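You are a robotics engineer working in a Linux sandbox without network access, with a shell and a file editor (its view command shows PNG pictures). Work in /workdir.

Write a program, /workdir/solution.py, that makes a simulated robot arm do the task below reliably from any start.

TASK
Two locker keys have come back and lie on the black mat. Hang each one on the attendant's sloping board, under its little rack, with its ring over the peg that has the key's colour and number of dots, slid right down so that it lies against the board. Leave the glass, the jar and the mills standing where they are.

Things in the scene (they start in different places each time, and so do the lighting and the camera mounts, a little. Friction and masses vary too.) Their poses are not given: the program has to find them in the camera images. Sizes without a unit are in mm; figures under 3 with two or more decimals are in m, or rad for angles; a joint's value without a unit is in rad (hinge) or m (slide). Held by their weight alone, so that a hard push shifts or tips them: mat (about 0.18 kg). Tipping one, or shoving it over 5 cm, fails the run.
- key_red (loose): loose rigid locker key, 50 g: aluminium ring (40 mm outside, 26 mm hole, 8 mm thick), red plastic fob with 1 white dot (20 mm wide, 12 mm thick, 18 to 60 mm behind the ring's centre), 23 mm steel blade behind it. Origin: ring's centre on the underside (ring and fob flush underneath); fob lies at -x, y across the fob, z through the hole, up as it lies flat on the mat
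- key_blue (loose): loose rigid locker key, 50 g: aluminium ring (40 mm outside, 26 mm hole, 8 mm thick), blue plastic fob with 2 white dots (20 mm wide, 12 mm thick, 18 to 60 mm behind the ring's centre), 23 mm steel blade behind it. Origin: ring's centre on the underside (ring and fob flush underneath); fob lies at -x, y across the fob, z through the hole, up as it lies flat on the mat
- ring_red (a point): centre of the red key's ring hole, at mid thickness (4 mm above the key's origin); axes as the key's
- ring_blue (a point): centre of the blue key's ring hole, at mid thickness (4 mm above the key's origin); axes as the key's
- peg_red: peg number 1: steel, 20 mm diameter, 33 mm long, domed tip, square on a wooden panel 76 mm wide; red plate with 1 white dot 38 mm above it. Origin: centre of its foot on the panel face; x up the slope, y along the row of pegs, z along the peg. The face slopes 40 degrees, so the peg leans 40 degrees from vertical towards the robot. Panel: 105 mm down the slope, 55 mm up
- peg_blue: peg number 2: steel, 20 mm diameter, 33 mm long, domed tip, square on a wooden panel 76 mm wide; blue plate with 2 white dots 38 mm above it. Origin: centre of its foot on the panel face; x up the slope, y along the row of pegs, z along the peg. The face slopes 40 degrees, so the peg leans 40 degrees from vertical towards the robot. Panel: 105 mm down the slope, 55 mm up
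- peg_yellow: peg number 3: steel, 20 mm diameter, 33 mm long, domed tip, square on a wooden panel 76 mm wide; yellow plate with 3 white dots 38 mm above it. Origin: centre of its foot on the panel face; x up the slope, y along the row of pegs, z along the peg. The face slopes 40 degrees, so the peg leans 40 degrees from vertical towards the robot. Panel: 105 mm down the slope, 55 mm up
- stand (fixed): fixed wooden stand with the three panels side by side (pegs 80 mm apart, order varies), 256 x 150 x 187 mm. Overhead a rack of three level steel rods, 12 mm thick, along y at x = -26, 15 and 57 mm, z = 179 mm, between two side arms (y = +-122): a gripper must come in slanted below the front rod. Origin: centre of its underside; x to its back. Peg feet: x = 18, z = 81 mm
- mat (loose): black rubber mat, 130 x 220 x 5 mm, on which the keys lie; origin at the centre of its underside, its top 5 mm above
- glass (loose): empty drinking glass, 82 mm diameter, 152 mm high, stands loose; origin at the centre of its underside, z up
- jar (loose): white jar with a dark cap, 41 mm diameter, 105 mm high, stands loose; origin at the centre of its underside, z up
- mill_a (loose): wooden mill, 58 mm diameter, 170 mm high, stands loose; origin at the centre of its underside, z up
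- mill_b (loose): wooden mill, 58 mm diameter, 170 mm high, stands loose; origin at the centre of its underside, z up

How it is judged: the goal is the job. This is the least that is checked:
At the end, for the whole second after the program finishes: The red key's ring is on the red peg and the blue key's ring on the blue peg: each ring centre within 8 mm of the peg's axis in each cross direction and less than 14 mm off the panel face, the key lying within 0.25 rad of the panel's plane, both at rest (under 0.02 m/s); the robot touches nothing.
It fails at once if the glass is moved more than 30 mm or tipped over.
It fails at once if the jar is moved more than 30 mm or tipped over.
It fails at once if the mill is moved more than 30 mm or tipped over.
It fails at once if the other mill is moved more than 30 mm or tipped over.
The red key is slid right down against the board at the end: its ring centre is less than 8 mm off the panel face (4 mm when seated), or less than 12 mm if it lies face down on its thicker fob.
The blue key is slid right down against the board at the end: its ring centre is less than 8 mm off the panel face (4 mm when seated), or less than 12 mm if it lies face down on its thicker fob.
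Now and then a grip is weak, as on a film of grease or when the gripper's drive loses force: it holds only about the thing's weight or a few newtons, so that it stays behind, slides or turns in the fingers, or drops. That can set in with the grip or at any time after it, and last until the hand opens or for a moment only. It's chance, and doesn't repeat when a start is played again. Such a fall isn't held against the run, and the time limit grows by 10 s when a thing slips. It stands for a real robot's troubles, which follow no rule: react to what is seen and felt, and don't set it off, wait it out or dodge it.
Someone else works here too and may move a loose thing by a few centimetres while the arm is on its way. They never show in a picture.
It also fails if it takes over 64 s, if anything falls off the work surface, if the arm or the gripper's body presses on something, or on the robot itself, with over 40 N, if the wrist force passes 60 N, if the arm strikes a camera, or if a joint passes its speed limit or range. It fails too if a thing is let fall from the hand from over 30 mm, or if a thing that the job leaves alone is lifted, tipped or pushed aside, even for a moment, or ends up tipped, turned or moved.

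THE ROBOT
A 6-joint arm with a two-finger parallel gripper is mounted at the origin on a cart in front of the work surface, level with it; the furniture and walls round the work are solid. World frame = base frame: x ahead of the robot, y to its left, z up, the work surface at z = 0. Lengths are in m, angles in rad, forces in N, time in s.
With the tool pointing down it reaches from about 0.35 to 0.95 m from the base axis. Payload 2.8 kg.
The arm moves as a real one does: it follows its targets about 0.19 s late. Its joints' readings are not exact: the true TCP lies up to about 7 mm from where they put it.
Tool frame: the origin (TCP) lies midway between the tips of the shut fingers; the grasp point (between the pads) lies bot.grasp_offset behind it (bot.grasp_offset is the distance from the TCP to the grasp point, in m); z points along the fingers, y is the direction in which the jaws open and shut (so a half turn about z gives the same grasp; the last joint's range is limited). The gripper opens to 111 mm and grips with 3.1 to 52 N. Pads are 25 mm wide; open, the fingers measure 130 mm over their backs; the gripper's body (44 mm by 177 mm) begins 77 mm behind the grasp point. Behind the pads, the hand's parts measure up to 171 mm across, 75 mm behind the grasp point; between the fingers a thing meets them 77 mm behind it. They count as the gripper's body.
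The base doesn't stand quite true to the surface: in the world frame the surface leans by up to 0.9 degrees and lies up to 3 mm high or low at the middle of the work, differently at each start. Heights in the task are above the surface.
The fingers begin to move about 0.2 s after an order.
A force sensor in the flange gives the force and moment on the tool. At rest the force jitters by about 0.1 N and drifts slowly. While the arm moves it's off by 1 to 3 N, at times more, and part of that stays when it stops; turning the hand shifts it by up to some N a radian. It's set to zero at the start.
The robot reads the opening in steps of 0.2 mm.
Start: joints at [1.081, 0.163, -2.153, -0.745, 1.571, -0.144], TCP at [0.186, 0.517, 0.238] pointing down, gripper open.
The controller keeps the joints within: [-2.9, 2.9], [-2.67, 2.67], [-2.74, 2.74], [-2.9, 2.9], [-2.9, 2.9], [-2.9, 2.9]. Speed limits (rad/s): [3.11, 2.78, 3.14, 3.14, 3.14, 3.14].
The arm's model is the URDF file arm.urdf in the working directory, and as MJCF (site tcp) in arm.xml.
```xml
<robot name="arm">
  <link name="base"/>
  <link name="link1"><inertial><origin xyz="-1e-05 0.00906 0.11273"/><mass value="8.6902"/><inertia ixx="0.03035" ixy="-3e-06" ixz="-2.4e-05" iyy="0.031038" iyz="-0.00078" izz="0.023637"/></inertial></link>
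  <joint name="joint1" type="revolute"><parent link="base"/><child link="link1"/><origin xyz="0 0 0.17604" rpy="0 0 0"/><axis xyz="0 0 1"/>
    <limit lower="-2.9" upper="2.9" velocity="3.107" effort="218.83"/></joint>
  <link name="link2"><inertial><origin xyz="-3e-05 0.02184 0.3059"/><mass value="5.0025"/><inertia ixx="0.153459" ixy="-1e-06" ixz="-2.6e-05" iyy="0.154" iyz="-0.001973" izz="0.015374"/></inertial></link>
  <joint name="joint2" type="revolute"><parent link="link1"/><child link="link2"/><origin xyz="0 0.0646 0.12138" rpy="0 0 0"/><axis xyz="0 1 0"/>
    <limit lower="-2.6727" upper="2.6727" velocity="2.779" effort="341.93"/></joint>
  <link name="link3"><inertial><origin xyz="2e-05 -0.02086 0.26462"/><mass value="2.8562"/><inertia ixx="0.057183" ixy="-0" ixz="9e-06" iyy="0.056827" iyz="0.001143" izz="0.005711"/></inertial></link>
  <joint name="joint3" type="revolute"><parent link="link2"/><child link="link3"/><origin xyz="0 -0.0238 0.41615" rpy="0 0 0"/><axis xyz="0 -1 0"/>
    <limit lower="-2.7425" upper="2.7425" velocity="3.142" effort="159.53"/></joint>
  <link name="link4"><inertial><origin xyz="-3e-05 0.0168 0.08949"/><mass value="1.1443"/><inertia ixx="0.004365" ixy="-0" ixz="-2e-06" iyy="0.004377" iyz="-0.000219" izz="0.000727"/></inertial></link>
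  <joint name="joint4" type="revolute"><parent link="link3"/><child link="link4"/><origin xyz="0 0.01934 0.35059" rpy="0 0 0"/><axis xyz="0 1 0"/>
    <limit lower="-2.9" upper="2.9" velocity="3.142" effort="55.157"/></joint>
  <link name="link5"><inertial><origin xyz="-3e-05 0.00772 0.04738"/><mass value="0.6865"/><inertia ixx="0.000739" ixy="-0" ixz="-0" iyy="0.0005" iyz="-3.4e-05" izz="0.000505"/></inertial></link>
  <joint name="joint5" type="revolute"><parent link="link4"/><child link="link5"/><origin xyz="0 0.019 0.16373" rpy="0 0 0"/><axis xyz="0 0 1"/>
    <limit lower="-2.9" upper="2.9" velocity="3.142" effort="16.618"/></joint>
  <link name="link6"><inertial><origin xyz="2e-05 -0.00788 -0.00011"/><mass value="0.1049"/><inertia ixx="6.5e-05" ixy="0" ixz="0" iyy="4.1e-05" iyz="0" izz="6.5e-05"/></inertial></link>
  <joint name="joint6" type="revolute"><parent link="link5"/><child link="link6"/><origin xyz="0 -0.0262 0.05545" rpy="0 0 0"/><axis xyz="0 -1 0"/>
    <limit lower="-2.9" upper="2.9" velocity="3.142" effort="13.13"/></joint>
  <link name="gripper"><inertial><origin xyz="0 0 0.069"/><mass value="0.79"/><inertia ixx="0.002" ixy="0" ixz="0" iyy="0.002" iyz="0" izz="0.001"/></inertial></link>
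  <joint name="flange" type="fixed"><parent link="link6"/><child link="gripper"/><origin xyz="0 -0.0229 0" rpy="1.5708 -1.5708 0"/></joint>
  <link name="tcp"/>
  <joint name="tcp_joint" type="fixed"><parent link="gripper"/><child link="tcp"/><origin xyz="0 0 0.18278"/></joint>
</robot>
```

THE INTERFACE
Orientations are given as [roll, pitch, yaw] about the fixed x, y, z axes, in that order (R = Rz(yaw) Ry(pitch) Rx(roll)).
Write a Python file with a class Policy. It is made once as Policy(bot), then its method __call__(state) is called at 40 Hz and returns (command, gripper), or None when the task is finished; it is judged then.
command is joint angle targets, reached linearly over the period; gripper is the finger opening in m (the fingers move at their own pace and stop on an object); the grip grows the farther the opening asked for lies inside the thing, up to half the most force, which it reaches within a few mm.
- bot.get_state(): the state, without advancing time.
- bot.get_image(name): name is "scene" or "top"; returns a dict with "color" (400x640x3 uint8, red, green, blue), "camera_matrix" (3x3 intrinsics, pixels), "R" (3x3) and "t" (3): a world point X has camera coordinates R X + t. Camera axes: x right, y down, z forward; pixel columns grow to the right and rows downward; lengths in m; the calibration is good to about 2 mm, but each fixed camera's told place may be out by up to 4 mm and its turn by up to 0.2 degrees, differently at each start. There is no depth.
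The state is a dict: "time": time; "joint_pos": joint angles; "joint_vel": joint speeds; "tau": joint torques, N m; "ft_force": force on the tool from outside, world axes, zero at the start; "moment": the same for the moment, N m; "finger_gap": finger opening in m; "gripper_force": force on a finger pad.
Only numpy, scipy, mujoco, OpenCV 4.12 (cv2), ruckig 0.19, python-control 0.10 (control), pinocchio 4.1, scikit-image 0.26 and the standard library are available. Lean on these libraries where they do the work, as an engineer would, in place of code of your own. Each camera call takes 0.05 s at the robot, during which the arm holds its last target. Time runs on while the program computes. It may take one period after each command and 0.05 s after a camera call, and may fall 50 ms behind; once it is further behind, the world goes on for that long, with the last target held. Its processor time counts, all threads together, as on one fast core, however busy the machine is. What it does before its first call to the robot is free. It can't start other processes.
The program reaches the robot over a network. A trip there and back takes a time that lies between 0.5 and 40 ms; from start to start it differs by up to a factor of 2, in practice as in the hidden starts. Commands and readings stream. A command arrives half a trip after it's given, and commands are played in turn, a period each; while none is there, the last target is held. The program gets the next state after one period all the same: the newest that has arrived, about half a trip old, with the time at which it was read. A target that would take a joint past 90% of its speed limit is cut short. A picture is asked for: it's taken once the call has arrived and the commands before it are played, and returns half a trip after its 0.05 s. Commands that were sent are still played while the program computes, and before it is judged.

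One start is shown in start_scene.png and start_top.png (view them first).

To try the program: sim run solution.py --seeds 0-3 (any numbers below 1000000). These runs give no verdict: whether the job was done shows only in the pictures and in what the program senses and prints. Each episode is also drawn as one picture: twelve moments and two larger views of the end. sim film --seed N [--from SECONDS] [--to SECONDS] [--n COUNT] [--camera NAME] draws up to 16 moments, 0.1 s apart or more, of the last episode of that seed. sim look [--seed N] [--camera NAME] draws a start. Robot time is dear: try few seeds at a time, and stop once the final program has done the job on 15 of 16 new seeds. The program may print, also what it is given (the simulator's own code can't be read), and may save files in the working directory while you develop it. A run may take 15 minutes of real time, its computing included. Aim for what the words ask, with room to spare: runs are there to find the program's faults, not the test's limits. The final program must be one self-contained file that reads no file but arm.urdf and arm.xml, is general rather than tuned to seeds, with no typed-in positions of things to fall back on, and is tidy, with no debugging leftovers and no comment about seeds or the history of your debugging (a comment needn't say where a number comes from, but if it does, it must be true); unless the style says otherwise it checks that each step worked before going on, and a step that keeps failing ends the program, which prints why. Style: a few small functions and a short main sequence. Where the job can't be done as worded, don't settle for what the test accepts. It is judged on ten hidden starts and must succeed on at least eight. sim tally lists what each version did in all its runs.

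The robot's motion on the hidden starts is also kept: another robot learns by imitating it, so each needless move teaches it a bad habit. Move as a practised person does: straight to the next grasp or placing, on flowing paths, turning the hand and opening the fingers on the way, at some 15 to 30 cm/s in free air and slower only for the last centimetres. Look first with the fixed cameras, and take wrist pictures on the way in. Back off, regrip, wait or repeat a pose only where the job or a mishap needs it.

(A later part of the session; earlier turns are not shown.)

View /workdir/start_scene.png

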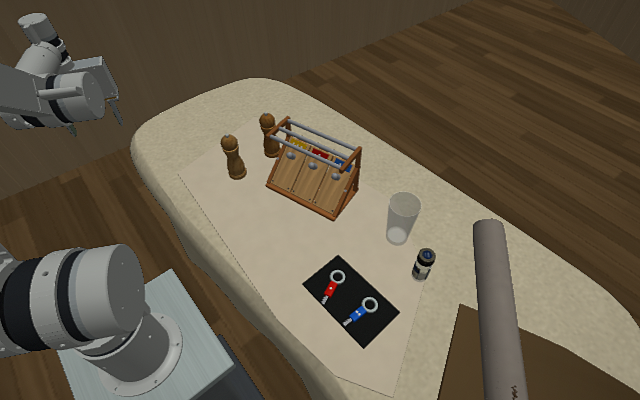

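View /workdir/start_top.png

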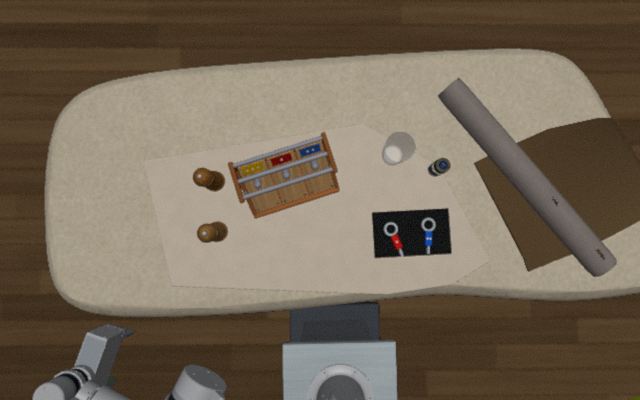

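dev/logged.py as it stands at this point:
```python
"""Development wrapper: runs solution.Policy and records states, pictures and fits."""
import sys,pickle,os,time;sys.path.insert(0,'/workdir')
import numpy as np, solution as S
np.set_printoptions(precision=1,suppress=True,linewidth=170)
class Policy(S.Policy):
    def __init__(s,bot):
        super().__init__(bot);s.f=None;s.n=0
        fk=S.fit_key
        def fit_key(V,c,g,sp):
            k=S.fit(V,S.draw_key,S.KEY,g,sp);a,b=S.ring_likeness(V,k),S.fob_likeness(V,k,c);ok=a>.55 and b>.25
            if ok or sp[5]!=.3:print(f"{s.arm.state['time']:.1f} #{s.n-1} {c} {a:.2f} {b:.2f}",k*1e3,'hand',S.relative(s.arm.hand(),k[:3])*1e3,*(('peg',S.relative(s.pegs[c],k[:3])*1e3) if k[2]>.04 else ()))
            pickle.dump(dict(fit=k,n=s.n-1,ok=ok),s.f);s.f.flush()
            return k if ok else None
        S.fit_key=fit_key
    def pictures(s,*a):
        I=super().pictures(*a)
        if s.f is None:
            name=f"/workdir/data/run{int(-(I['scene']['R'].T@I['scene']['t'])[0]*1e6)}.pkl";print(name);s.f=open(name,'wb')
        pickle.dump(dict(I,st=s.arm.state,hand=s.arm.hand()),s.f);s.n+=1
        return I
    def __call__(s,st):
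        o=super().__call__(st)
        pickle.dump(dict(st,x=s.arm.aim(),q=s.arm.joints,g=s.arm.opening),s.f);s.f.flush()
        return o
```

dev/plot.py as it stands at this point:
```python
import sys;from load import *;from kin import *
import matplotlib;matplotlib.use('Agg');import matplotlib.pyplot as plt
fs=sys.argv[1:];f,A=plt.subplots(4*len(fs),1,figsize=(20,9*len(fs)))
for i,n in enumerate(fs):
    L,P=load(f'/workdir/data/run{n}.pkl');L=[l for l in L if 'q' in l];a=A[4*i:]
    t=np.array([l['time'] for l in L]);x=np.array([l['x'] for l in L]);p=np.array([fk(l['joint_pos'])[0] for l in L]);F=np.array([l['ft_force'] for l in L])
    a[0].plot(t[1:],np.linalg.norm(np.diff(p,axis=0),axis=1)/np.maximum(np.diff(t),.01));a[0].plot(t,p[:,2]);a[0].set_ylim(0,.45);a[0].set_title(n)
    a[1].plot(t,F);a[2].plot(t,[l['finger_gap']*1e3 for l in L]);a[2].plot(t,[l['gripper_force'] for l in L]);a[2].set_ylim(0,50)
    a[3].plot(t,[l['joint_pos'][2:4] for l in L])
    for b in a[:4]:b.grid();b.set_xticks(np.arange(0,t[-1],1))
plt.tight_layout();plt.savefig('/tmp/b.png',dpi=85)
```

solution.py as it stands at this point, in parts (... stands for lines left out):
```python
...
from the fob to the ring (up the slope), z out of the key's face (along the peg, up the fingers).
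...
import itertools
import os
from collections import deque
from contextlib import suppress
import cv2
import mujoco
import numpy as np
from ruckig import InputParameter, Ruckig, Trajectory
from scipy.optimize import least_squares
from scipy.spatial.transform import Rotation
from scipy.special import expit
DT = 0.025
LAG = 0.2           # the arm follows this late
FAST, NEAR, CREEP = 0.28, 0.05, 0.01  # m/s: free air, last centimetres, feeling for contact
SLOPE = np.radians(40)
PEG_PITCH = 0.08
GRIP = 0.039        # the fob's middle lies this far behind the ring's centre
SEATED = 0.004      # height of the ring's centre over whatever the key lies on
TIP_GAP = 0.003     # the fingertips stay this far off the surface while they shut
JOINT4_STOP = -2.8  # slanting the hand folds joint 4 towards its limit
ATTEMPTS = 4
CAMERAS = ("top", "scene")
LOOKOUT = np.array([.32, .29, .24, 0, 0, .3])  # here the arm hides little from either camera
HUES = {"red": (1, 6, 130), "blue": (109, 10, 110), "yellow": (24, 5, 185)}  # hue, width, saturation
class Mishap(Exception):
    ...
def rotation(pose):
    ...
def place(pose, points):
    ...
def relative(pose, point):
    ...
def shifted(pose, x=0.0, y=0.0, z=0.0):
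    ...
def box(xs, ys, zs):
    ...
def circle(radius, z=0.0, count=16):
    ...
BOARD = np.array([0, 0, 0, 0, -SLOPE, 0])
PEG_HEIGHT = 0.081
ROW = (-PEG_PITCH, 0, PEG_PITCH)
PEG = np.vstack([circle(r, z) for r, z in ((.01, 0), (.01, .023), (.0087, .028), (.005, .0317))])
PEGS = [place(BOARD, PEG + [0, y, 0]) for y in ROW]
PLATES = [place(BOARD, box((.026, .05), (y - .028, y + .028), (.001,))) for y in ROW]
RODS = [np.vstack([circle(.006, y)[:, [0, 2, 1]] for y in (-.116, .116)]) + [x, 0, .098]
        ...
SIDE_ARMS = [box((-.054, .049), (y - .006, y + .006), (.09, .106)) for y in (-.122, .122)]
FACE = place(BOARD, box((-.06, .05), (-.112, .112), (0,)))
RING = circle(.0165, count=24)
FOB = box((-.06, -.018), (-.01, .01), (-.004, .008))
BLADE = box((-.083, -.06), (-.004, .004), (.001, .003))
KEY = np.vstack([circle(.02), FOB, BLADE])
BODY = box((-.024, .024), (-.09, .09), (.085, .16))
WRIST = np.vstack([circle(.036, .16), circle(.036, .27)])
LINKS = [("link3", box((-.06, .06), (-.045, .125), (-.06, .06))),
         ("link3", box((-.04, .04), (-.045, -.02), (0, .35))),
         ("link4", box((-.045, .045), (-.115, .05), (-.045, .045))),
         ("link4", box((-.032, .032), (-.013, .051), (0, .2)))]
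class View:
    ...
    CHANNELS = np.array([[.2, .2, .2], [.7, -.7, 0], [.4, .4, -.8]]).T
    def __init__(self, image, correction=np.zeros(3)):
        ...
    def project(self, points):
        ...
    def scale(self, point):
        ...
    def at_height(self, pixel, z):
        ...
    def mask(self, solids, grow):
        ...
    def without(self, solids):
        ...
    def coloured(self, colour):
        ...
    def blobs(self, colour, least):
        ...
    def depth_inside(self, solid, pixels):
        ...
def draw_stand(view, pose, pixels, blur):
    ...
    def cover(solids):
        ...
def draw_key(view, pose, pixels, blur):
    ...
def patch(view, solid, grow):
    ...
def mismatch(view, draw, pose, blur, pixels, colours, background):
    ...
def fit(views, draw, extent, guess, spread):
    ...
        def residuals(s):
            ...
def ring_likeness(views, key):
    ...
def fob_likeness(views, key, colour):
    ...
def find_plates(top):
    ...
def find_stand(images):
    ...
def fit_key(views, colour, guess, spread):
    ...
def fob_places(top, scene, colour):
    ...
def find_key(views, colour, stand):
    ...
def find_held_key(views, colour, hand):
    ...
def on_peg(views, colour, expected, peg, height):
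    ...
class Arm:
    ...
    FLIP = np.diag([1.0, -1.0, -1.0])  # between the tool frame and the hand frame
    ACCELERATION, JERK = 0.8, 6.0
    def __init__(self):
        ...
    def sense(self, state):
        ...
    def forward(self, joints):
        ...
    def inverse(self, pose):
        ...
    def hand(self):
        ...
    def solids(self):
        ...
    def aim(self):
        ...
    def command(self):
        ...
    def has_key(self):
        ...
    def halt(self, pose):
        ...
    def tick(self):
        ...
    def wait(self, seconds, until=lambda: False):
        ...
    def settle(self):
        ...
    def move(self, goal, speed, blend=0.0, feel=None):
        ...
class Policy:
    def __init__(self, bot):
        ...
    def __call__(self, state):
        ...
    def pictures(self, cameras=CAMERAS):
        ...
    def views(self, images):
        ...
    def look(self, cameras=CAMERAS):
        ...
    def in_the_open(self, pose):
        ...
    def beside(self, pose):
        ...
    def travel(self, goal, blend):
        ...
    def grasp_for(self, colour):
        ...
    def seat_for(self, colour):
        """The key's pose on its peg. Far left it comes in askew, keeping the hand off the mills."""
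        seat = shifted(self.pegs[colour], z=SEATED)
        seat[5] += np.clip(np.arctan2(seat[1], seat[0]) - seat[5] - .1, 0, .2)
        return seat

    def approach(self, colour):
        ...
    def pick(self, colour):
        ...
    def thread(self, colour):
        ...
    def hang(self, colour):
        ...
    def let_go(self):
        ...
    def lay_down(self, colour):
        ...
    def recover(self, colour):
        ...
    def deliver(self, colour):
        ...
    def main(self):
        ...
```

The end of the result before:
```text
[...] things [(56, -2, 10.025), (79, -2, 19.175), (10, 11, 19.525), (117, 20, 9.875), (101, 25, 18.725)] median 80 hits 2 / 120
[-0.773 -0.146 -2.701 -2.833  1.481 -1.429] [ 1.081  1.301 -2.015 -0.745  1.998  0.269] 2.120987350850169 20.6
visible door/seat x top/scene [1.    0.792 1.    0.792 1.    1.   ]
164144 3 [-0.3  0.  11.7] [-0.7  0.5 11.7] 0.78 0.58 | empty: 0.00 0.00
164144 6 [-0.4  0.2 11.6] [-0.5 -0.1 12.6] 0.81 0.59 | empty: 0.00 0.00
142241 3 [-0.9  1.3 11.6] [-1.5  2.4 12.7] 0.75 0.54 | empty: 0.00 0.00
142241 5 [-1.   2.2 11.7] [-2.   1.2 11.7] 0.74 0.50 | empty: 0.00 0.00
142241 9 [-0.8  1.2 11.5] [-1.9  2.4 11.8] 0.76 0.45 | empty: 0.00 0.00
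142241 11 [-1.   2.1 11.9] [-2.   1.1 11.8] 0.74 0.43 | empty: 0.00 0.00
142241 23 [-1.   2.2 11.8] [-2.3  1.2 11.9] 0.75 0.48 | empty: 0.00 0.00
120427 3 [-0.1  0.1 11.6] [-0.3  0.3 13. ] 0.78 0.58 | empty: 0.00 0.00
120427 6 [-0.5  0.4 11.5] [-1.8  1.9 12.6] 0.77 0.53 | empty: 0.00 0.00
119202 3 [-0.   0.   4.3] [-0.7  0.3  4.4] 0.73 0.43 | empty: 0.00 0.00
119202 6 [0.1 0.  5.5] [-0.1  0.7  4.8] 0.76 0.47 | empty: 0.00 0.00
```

```bash
cd /workdir; python - <<'E'
s=open('/workdir/solution.py').read()
s=s.replace('''Far left it comes in askew, keeping the hand off the mills."""''','''It may come in a little askew, from the robot's side, which
        keeps the wide hand away from what stands left and right of the board."""''')
s=s.replace('''        seat[5] += np.clip(np.arctan2(seat[1], seat[0]) - seat[5] - .1, 0, .2)
''','''        skew = np.arctan2(seat[1], seat[0]) - seat[5]
        seat[5] += np.sign(skew) * np.clip(abs(skew) - .1, 0, .25)
''')
open('/workdir/solution.py','w').write(s)
E
cd dev; OMP_NUM_THREADS=1 python sweep.py; cd ..;  sim run dev/logged.py --seeds 1,5,8,2
```

```text
rack [(98, 22, 9.275), (41, 22, 9.375), (66, 22, 9.125), (64, 22, 9.625), (105, 22, 9.325)] median 33 hits 0 / 120
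board [(41, 44, 10.325), (66, 44, 10.075), (98, 44, 10.225), (23, 44, 18.975), (63, 44, 10.375)] median 52 hits 0 / 120
self [(3, 42, 11.525), (34, 47, 11.625), (53, 49, 11.575), (113, 50, 15.675), (112, 51, 15.675)] median 66 hits 0 / 120
table [(63, 49, 10.375), (54, 49, 10.275), (66, 49, 10.075), (82, 49, 10.125), (12, 49, 10.075)] median 49 hits 0 / 120
mills [(105, 10, 10.275), (98, 11, 9.575), (12, 13, 8.375), (82, 15, 9.775), (63, 16, 8.675)] median 65 hits 0 / 120
things [(79, 16, 18.475), (56, 21, 9.575), (10, 24, 19.375), (117, 27, 9.875), (17, 30, 9.775)] median 80 hits 0 / 120
[-0.773 -0.146 -2.701 -2.833  1.513 -1.429] [ 1.081  1.301 -2.019 -0.745  1.896  0.269] 2.120987350850169 20.6
visible door/seat x top/scene [1.    0.792 1.    0.875 1.    1.   ]
seed 1: ran (24.27 s, 0.48 s of it while the program computed)
  peaks (forces smoothed over 0.04 s; joint_speed as a share of its limit): {'wrist_N': 26.4, 'joint_speed': 0.41}
  printed:
    /workdir/data/run164144.pkl
    0.1 #0 red 0.91 0.75 [ 479.6 -180.2   11.9    0.     0.   266.5] hand [-556.1 -512.4 -226.7]
    0.1 #0 blue 0.92 0.69 [ 476.1 -301.2   11.6    0.     0.   616.7] hand [-671.2 -550.1 -227.2]
    3.2 #1 red 0.85 0.73 [ 480.4 -180.2   11.9    0.     0.   264.9] hand [  24.6 -155.7  -87.8]
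    8.9 #2 red 0.94 0.52 [ 548.2  195.6  106.     0.2 -625.3  323.8] hand [40.1 -3.   2.5] peg [-33.7  -4.   60.9]
    10.5 #3 red 0.76 0.54 [ 600.8  218.    89.5    0.1 -675.4  226.8] hand [39.7 -2.6  2.6] peg [-0.7  0.4 11.7]
    12.4 #4 red 0.77 0.59 [ 603.7  219.5   81.7    0.  -721.8  305.5] hand [ 58.2  -1.5 -52.6] peg [-3.2  1.   3.6]
    14.2 #5 blue 0.86 0.69 [ 476.7 -301.5   11.6    0.     0.   611.8] hand [ -44.1 -132.1  -48.8]
    19.4 #6 blue 0.94 0.53 [ 597.    51.4  105.2   -0.1 -682.3  201.7] hand [39.5 -2.7  1.6] peg [-34.1   3.8  60.2]
    21.0 #7 blue 0.86 0.62 [ 651.2   65.7   90.5    0.2 -689.8  172.2] hand [39.2 -3.   3. ] peg [-0.7  0.  13. ]
    23.0 #8 blue 0.82 0.53 [ 654.9   67.9   82.1    0.  -718.7  200.6] hand [ 58.2   0.4 -52.3] peg [-2.8  1.   3.9]
    Both keys hang on their pegs.
seed 5: ran (24.12 s, 0.5 s of it while the program computed)
  peaks (forces smoothed over 0.04 s; joint_speed as a share of its limit): {'wrist_N': 30.32, 'joint_speed': 0.38}
  printed:
    /workdir/data/run142241.pkl
    0.1 #0 red 0.85 0.76 [ 502.1 -277.9    3.3    0.     0.   260.4] hand [-640.4 -566.7 -235.5]
    0.1 #0 blue 0.90 0.74 [ 485.8 -157.5    5.8    0.     0.   528.4] hand [-532.7 -510.5 -232.8]
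    3.2 #1 blue 0.82 0.68 [ 486.6 -157.6    5.8    0.     0.   530.9] hand [  29.8 -141.6  -87.1]
    8.9 #2 blue 0.92 0.58 [ 589.   186.4  104.9    0.2 -641.9  203.6] hand [38.7 -4.2  2.2] peg [-33.5 -16.5  59.3]
    10.5 #3 blue 0.76 0.52 [ 642.6  207.1   89.3   -0.4 -736.4  217.5] hand [37.7 -2.3  3.1] peg [-2.1  2.9 12.6]
    12.3 #4 blue 0.75 0.59 [ 647.1  204.8   83.4    0.  -755.4  184.1] hand [ 58.5   0.  -52.1] peg [-2.5  0.5  5.2]
    14.1 #5 red 0.85 0.70 [ 503.7 -278.2    3.3    0.     0.   262.8] hand [  -2.1 -148.3  -56.7]
    19.4 #6 red 0.88 0.63 [ 592.2  113.9  100.5   -0.  -539.8   87.6] hand [38.  -4.1 -3.1] peg [-35.2  -9.1  55. ]
    20.9 #7 red 0.77 0.57 [ 645.9  125.4   89.3    0.  -652.5    0.3] hand [37.5 -3.8 -2.8] peg [-1.1  1.1 11.7]
    22.8 #8 red 0.74 0.59 [ 648.5  125.7   82.3    0.  -777.3   72.4] hand [ 56.7   0.6 -52.9] peg [-3.5  1.3  4.7]
    Both keys hang on their pegs.
seed 8: ran (23.9 s, 0.5 s of it while the program computed)
  peaks (forces smoothed over 0.04 s; joint_speed as a share of its limit): {'wrist_N': 37.68, 'joint_speed': 0.44}
  printed:
    /workdir/data/run126267.pkl
    0.1 #0 red 0.94 0.72 [ 484.4 -172.7   13.3    0.     0.  -599.3] hand [-547.5 -514.3 -225.3]
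    0.1 #0 blue 0.93 0.66 [ 494.3 -282.1   13.1    0.     0.   242.7] hand [-647.  -560.8 -225.7]
    3.1 #1 red 0.89 0.65 [ 484.1 -172.7   13.3    0.     0.  -613.4] hand [  61.1 -168.5  -86.1]
    9.0 #2 red 0.93 0.47 [ 558.9  117.1  105.3   -0.4 -663.   252.6] hand [37.5 -6.2  3.4] peg [-35.9  -7.2  61.9]
    10.5 #3 red 0.79 0.60 [ 614.1  139.2   89.4    0.2 -725.8  280.4] hand [36.8 -6.   3.6] peg [-1.   0.3 11.8]
    12.5 #4 red 0.79 0.56 [ 617.6  139.4   82.     0.  -736.3  240.4] hand [ 57.6  -2.2 -52. ] peg [-3.1 -0.4  3.9]
    14.0 #5 blue 0.87 0.59 [ 494.4 -282.2   13.1    0.     0.   238. ] hand [  -3.6 -148.9  -53.8]
    19.0 #6 blue 0.93 0.40 [ 581.8   43.6  107.8   -0.3 -690.1  197.2] hand [42.2 -6.5  2.6] peg [-31.6  -4.1  61.4]
    20.6 #7 blue 0.78 0.33 [ 634.    61.    90.2    0.2 -711.1  175.6] hand [41.7 -7.1  3.8] peg [-0.8 -0.4 12.7]
    22.6 #8 blue 0.82 0.54 [ 637.4   62.5   83.1    0.  -743.5  190. ] hand [ 58.   -1.  -50.4] peg [-2.5  0.2  4.9]
    Both keys hang on their pegs.
seed 2: ran (29.04 s, 0.47 s of it while the program computed)
  peaks (forces smoothed over 0.04 s; joint_speed as a share of its limit): {'wrist_N': 30.04, 'joint_speed': 0.63}
  printed:
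    /workdir/data/run131606.pkl
    0.1 #0 red 0.88 0.72 [ 504.2 -173.6    8.8    0.     0.  -286.1] hand [-541.6 -533.3 -229.8]
    0.1 #0 blue 0.92 0.64 [ 510.9 -290.3    8.2    0.     0.  -583.4] hand [-649.1 -579.2 -230.5]
    3.1 #1 red 0.81 0.64 [ 504.1 -173.3    8.8    0.     0.  -280.6] hand [ 105.4 -135.   -87.2]
    Attempt 1 failed: the key slipped out of the fingers.
    8.8 #2 red 0.88 0.67 [ 490.6 -171.1    9.5    0.     0.  -452.4] hand [  69.6 -112.7  -57. ]
    14.6 #3 red 0.85 0.60 [ 553.9   79.1  104.     0.5 -619.7   33.2] hand [40.  -1.8  1.2] peg [-33.1  -8.8  57.9]
    16.1 #4 red 0.74 0.57 [ 607.9   86.5   89.6    0.4 -742.9   23.7] hand [39.1 -1.3  1.9] peg [-1.5  1.9 12.5]
    18.1 #5 red 0.76 0.53 [ 611.5   84.    83.1    0.  -749.9    8.7] hand [ 60.4  -0.3 -48.7] peg [-2.8 -0.4  5.1]
    19.3 #6 blue 0.87 0.63 [ 510.8 -290.5    8.2    0.     0.  -586.6] hand [  80.  -159.3  -72.2]
    24.1 #7 blue 0.84 0.61 [ 550.5    4.8  103.5   -0.8 -567.7  -63.7] hand [41.1 -1.8  0.8] peg [-32.6  -3.1  56.7]
    25.6 #8 blue 0.82 0.59 [ 603.7    5.1   89.8    0.2 -728.1  -60.6] hand [40.6 -1.5  1.5] peg [-0.8  0.4 12.1]
    27.7 #9 blue 0.76 0.52 [ 607.7    4.1   83.4    0.  -732.4  -92.1] hand [ 62.9  -2.7 -48. ] peg [-1.8 -0.3  4.6]
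    Both keys hang on their pegs.
seed 1 drawn, picture: /workdir/pics/film_24_1.png
seed 2 drawn, picture: /workdir/pics/film_24_2.png
seed 5 drawn, picture: /workdir/pics/film_24_5.png
seed 8 drawn, picture: /workdir/pics/film_24_8.png
4 run
```

```bash
cd /workdir/dev; python plot.py 126267 131606
```

View /tmp/b.png

View /workdir/pics/film_24_2.png

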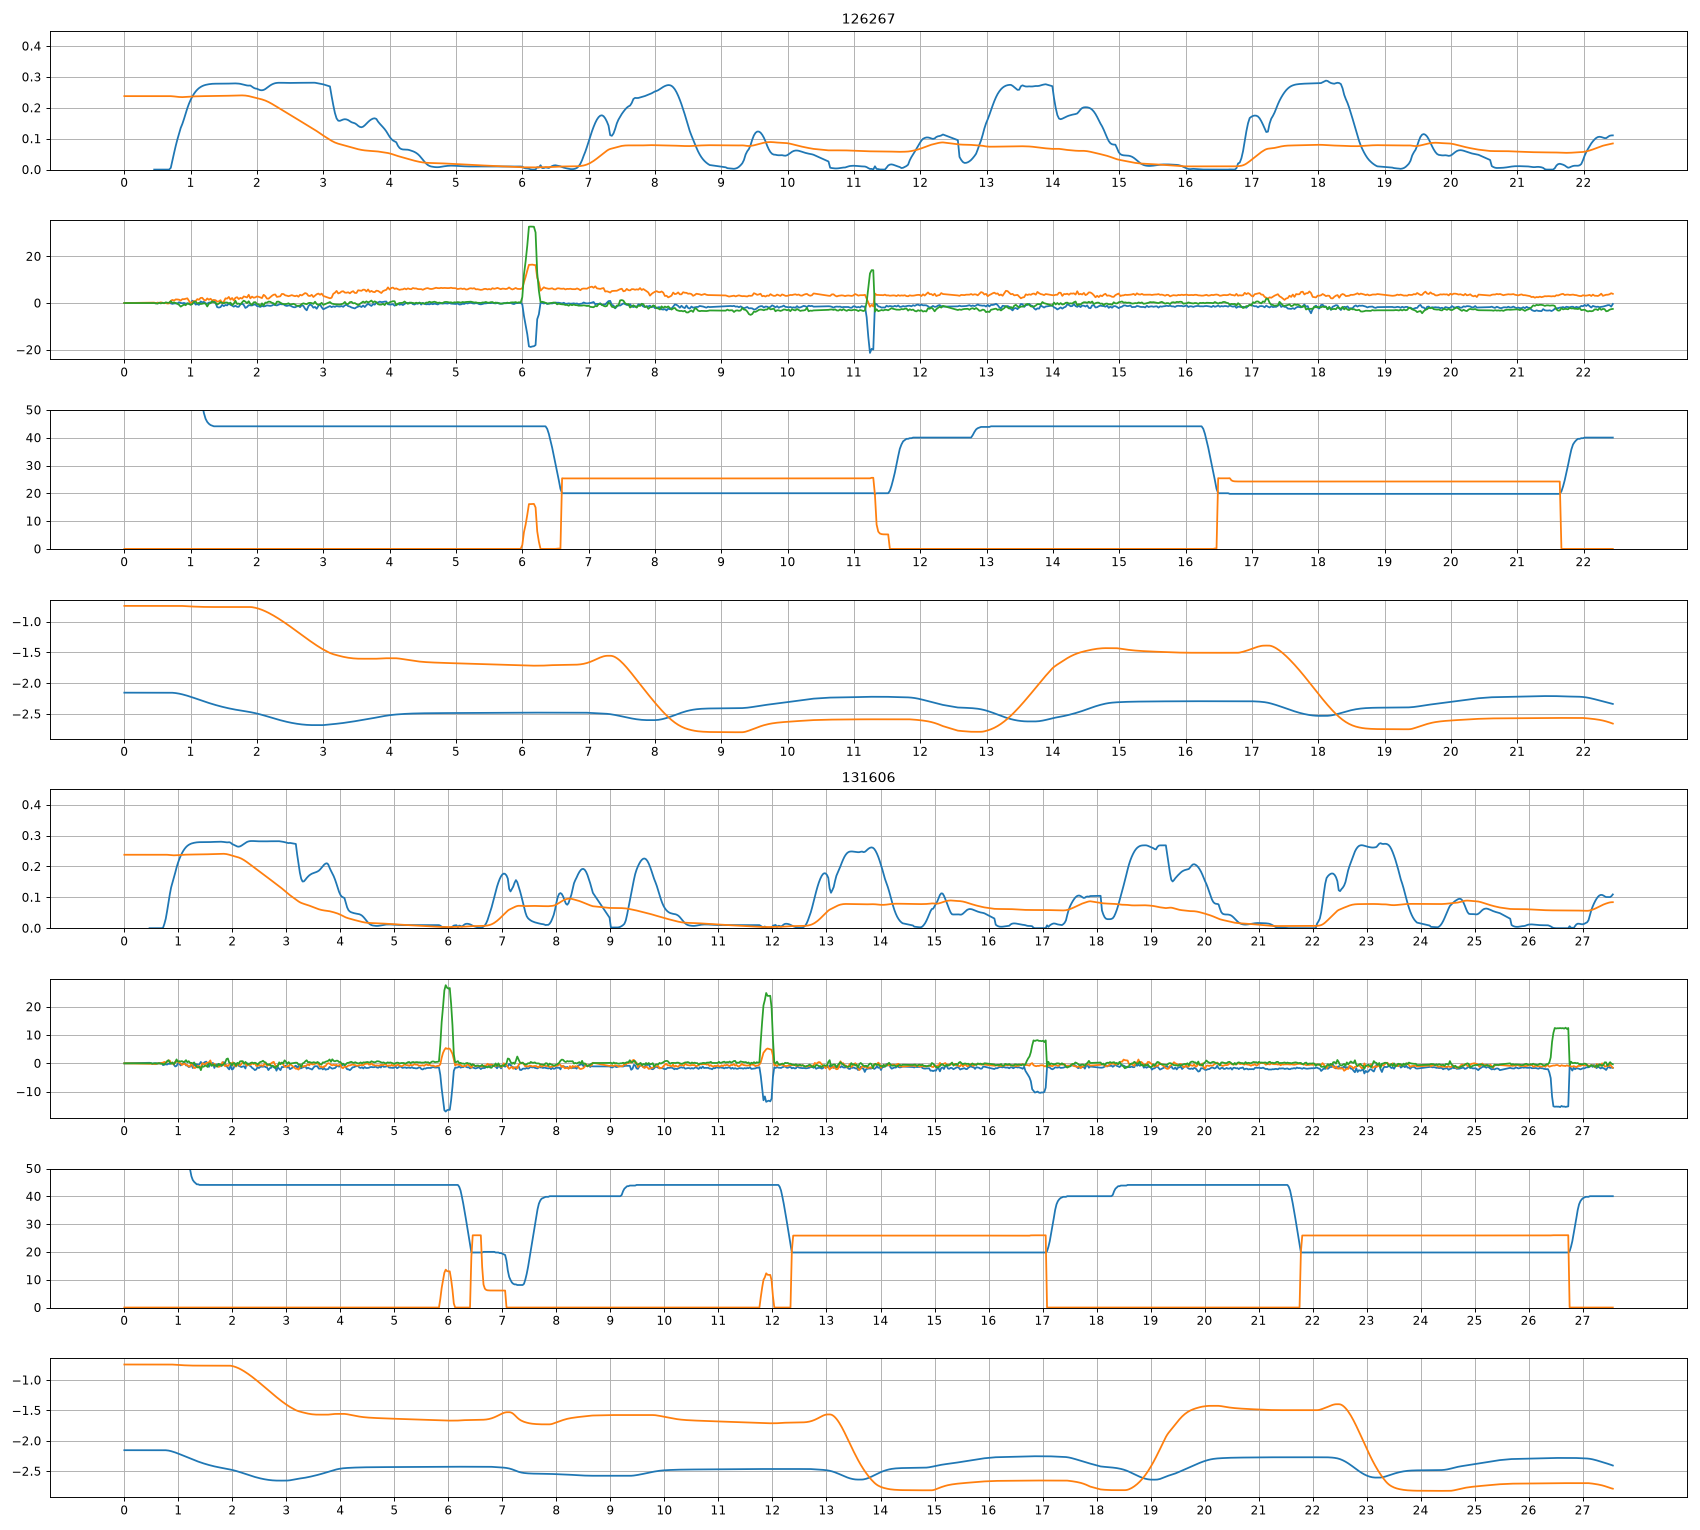

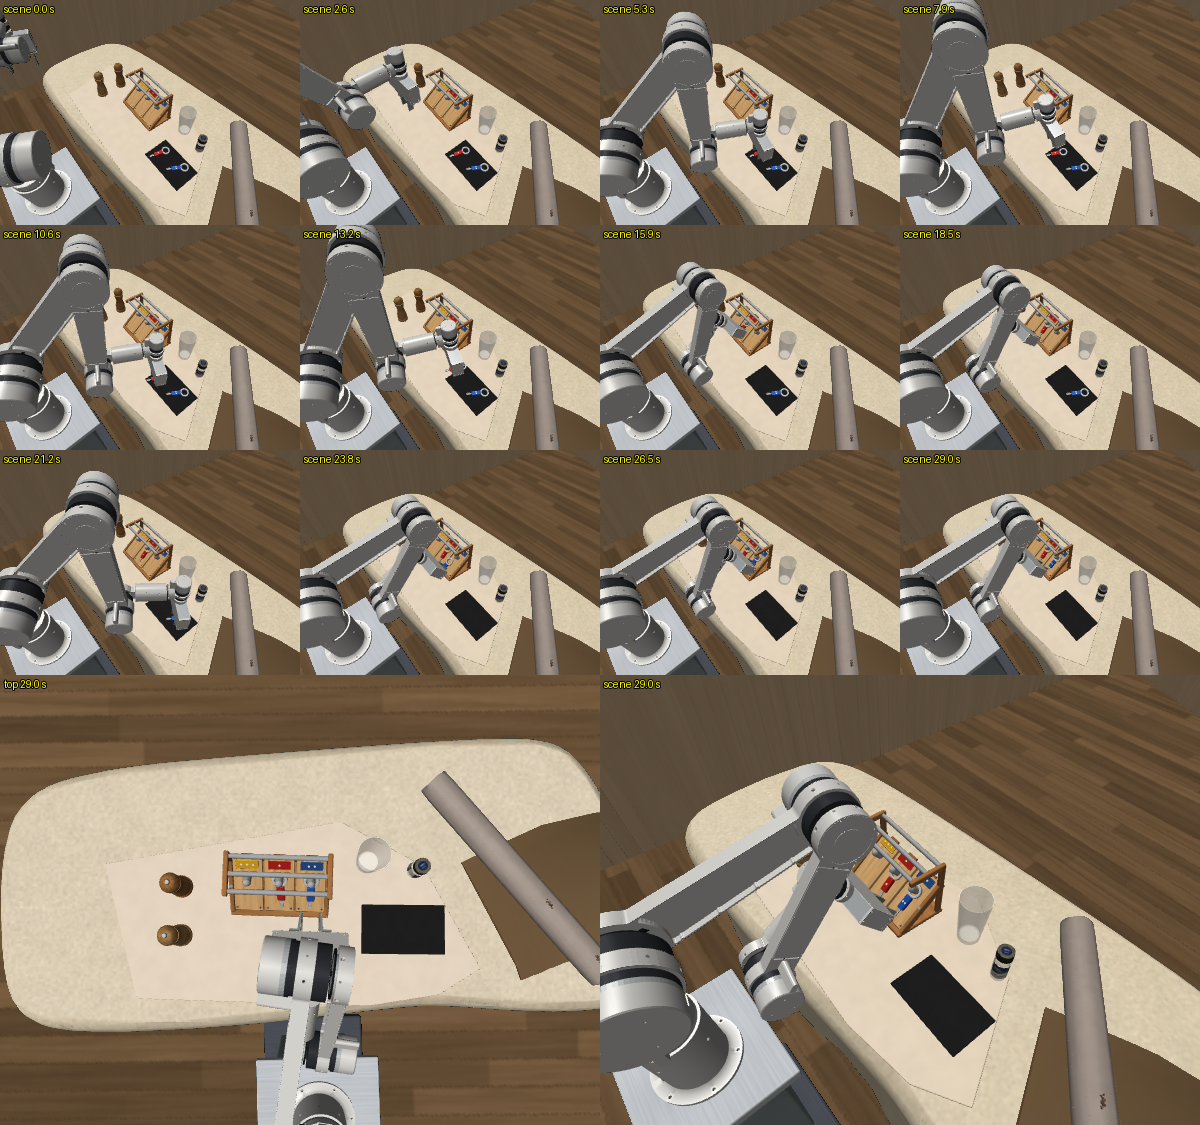

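```bash
cd /workdir; cat > dev/drop.py <<'E'
"""Development harness: lets the first key go at a chosen moment, to exercise the recovery."""
import sys;sys.path.insert(0,'/workdir/dev')
import logged,numpy as np,json
class Policy(logged.Policy):
    t0=None;when=None
    def pictures(s,*a):
        I=super().pictures(*a)
        if s.when is None:
            k=str(int(-(I['scene']['R'].T@I['scene']['t'])[0]*1e6));s.when=json.load(open('/workdir/dev/when.json'))[k];print('drop after',s.when)
        return I
    def __call__(s,st):
        o=super().__call__(st)
        if s.arm.carrying and s.t0 is None:s.t0=st['time']
        if o and s.t0 and 0<st['time']-s.t0-s.when<.2:return o[0],.0225
        return o
E
echo '{"119202":0.9,"120427":1.7,"164144":2.6}' > dev/when.json; sim run dev/drop.py --seeds 7,11,1
```

```text
seed 7: ran (36.22 s, 0.64 s of it while the program computed)
  peaks (forces smoothed over 0.04 s; joint_speed as a share of its limit): {'wrist_N': 42.08, 'joint_speed': 0.71}
  printed:
    /workdir/data/run119202.pkl
    drop after 0.9
    0.1 #0 red 0.92 0.77 [ 505.2 -155.     5.6    0.     0.   -42.7] hand [-523.7 -528.  -233. ]
    0.1 #0 blue 0.93 0.71 [ 495.3 -250.9    3.8    0.     0.   -48.6] hand [-617.3 -551.1 -234.9]
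    3.1 #1 red 0.84 0.69 [ 503.9 -154.3    5.6    0.     0.   -45.4] hand [  77.5 -147.6  -89.5]
    Attempt 1 failed: the key slipped out of the fingers.
    10.2 #2 red 0.81 0.67 [551.8 -47.2   0.6   0.    0.  -69.5] hand [ 120.8 -387.2 -239.6]
    16.4 #3 red 0.90 0.56 [ 575.9   48.7  101.3    0.6 -641.6   -1.9] hand [36.7 -2.5 -0.8] peg [-36.9  -2.8  57.5]
    17.9 #4 red 0.74 0.60 [ 632.2   51.2   90.2    0.  -749.    12.8] hand [36.2 -2.7  0.7] peg [-0.9 -0.2 12.8]
    20.1 #5 red 0.80 0.59 [ 636.    51.8   82.2    0.  -785.7   19.3] hand [ 57.7  -4.  -50.7] peg [-3.1  0.4  4.2]
    21.2 #6 blue 0.88 0.67 [ 493.8 -250.3    3.8    0.     0.   -54.2] hand [  21.1 -142.3  -66.3]
    Attempt 1 failed: the key slipped out of the fingers.
    25.9 #7 blue 0.93 0.72 [ 495.  -253.     3.2    0.     0.   -66.7] hand [ 62.6 -85.9 -62.7]
    31.4 #8 blue 0.88 0.49 [ 577.5  120.9  103.8    0.3 -700.9  101.5] hand [38.9 -3.1  0.6] peg [-34.1 -10.5  58.4]
    32.9 #9 blue 0.81 0.60 [ 632.   133.5   89.5   -1.1 -766.6  100.8] hand [38.  -2.6  1.3] peg [-1.6  2.  12.4]
    34.9 #10 blue 0.74 0.52 [ 637.4  131.1   83.8    0.  -749.8   94.2] hand [ 61.1  -0.3 -52.4] peg [-1.1 -0.3  4.6]
    Both keys hang on their pegs.
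seed 11: ran (35.71 s, 0.71 s of it while the program computed)
  peaks (forces smoothed over 0.04 s; joint_speed as a share of its limit): {'wrist_N': 35.96, 'joint_speed': 0.87}
  printed:
    /workdir/data/run120427.pkl
    drop after 1.7
    0.1 #0 red 0.90 0.69 [ 506.9 -174.7   12.5    0.     0.    66.2] hand [-541.8 -536.2 -226.1]
    0.1 #0 blue 0.92 0.68 [ 493.  -278.5   13.3    0.     0.  -581.9] hand [-644.1 -558.3 -225.5]
    3.2 #1 red 0.83 0.62 [ 507.1 -174.7   12.5    0.     0.    65.2] hand [  71.1 -150.2  -87.6]
    8.9 #2 red 0.51 0.32 [532.4  15.3  91.1   0.  -43.5 -71.3] hand [35.  -5.5 -8.3] peg [-39.7  -7.7  46.4]
    8.9 #2 red 0.47 0.40 [532.7  15.1  83.6   0.  -43.8 -71.3] hand [ 31.   -5.6 -14.7] peg [-44.3  -7.7  40.5]
    8.9 #2 red 0.93 0.60 [533.9  14.7  41.5   0.   22.6 -71.3] hand [  8.3  -5.9 -50.1] peg [-70.3  -8.1   7.4]
    Attempt 1 failed: the red key has turned in the fingers.
    On the way back the key slipped out of the fingers.
    11.7 #3 red 0.84 0.58 [460.8  28.7   3.6   0.    0.  -34.7] hand [  55.9 -287.1 -238.6]
    18.1 #4 red 0.93 0.53 [ 528.5   16.3  106.4   -0.6 -435.1  -71.1] hand [40.3 -4.8  6.5] peg [-32.9  -7.   60.7]
    19.7 #5 red 0.73 0.55 [ 584.6   17.7   90.4    0.1 -723.1  -42.8] hand [40.  -5.3  7.7] peg [-0.5 -0.5 12.6]
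    21.8 #6 red 0.83 0.62 [ 588.6   17.1   82.5    0.  -749.4  -78.6] hand [ 67.8  -5.7 -40.4] peg [-2.4 -0.7  4. ]
    22.8 #7 blue 0.86 0.64 [ 493.5 -278.7   13.3    0.     0.  -579. ] hand [  85.5 -139.4  -74.4]
    27.9 #8 blue 0.93 0.54 [ 541.4  159.7  109.4   -0.  -632.   158.2] hand [40.  -6.   7.7] peg [-31.  -23.   63.1]
    29.3 #9 blue 0.90 0.45 [ 590.5  180.2  100.6   -2.  -748.2  112.1] hand [40.3 -5.9  7.1] peg [-0.6  1.9 26.1]
    The blue ring did not go down its peg.
    30.8 #10 blue 0.94 0.57 [ 542.5  163.3  109.7   -0.3 -656.2  160.2] hand [39.8 -4.   6. ] peg [-30.2 -19.3  62.9]
    32.4 #11 blue 0.77 0.68 [ 597.9  179.5   89.5   -0.5 -701.1  119.6] hand [38.8 -3.8  6.9] peg [-2.   1.9 12.8]
    34.4 #12 blue 0.74 0.55 [ 602.8  176.1   81.8    0.  -734.   144.5] hand [ 58.7  -1.4 -51.3] peg [-3.1 -1.1  3.6]
    Both keys hang on their pegs.
seed 1: ran (32.68 s, 0.5 s of it while the program computed)
  peaks (forces smoothed over 0.04 s; joint_speed as a share of its limit): {'wrist_N': 51.14, 'joint_speed': 0.71}
  printed:
    /workdir/data/run164144.pkl
    drop after 2.6
    0.1 #0 red 0.91 0.75 [ 479.6 -180.2   11.9    0.     0.   266.5] hand [-556.1 -512.4 -226.7]
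    0.1 #0 blue 0.92 0.69 [ 476.1 -301.2   11.6    0.     0.   616.7] hand [-671.2 -550.1 -227.2]
    3.1 #1 red 0.85 0.73 [ 480.4 -180.2   11.9    0.     0.   264.7] hand [  24.6 -155.7  -87.8]
    8.9 #2 red 0.94 0.51 [ 548.2  195.6  106.1    0.2 -627.   323.8] hand [40.1 -3.   2.6] peg [-33.7  -4.   61. ]
    Attempt 1 failed: the key slipped out of the fingers.
    11.8 #3 red 0.83 0.61 [458.8 158.8   5.4   0.    0.  304.3] hand [  89.6 -162.7 -235.7]
    17.8 #4 red 0.94 0.59 [ 547.3  195.7  105.5   -0.6 -632.8  323.9] hand [38.7 -2.5  2.5] peg [-34.7  -3.6  61.1]
    19.3 #5 red 0.75 0.59 [ 600.5  218.2   89.4    0.2 -685.3  281. ] hand [38.1 -1.9  2.7] peg [-0.9  0.7 11.7]
    21.2 #6 red 0.76 0.60 [ 603.8  219.    81.6    0.  -724.2  291.1] hand [ 57.5  -2.  -52.5] peg [-3.3  0.4  3.6]
    22.9 #7 blue 0.86 0.69 [ 476.7 -301.5   11.6    0.     0.   611.9] hand [ -45.7 -133.7  -48.6]
    28.0 #8 blue 0.92 0.56 [ 597.9   52.5  103.2    0.2 -651.2  201.5] hand [39.1 -1.9 -0.6] peg [-34.5   4.5  57.9]
    29.5 #9 blue 0.85 0.62 [ 651.5   66.    90.     0.3 -660.7  207.2] hand [38.8 -2.   0.3] peg [-0.7  0.2 12.4]
    31.4 #10 blue 0.82 0.52 [ 654.8   67.8   82.3    0.  -722.2  190.2] hand [ 56.2   0.6 -52.3] peg [-2.9  0.9  4. ]
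    Both keys hang on their pegs.
seed 1 drawn, picture: /workdir/pics/film_27_1.png
seed 7 drawn, picture: /workdir/pics/film_27_7.png
seed 11 drawn, picture: /workdir/pics/film_27_11.png
3 run
```

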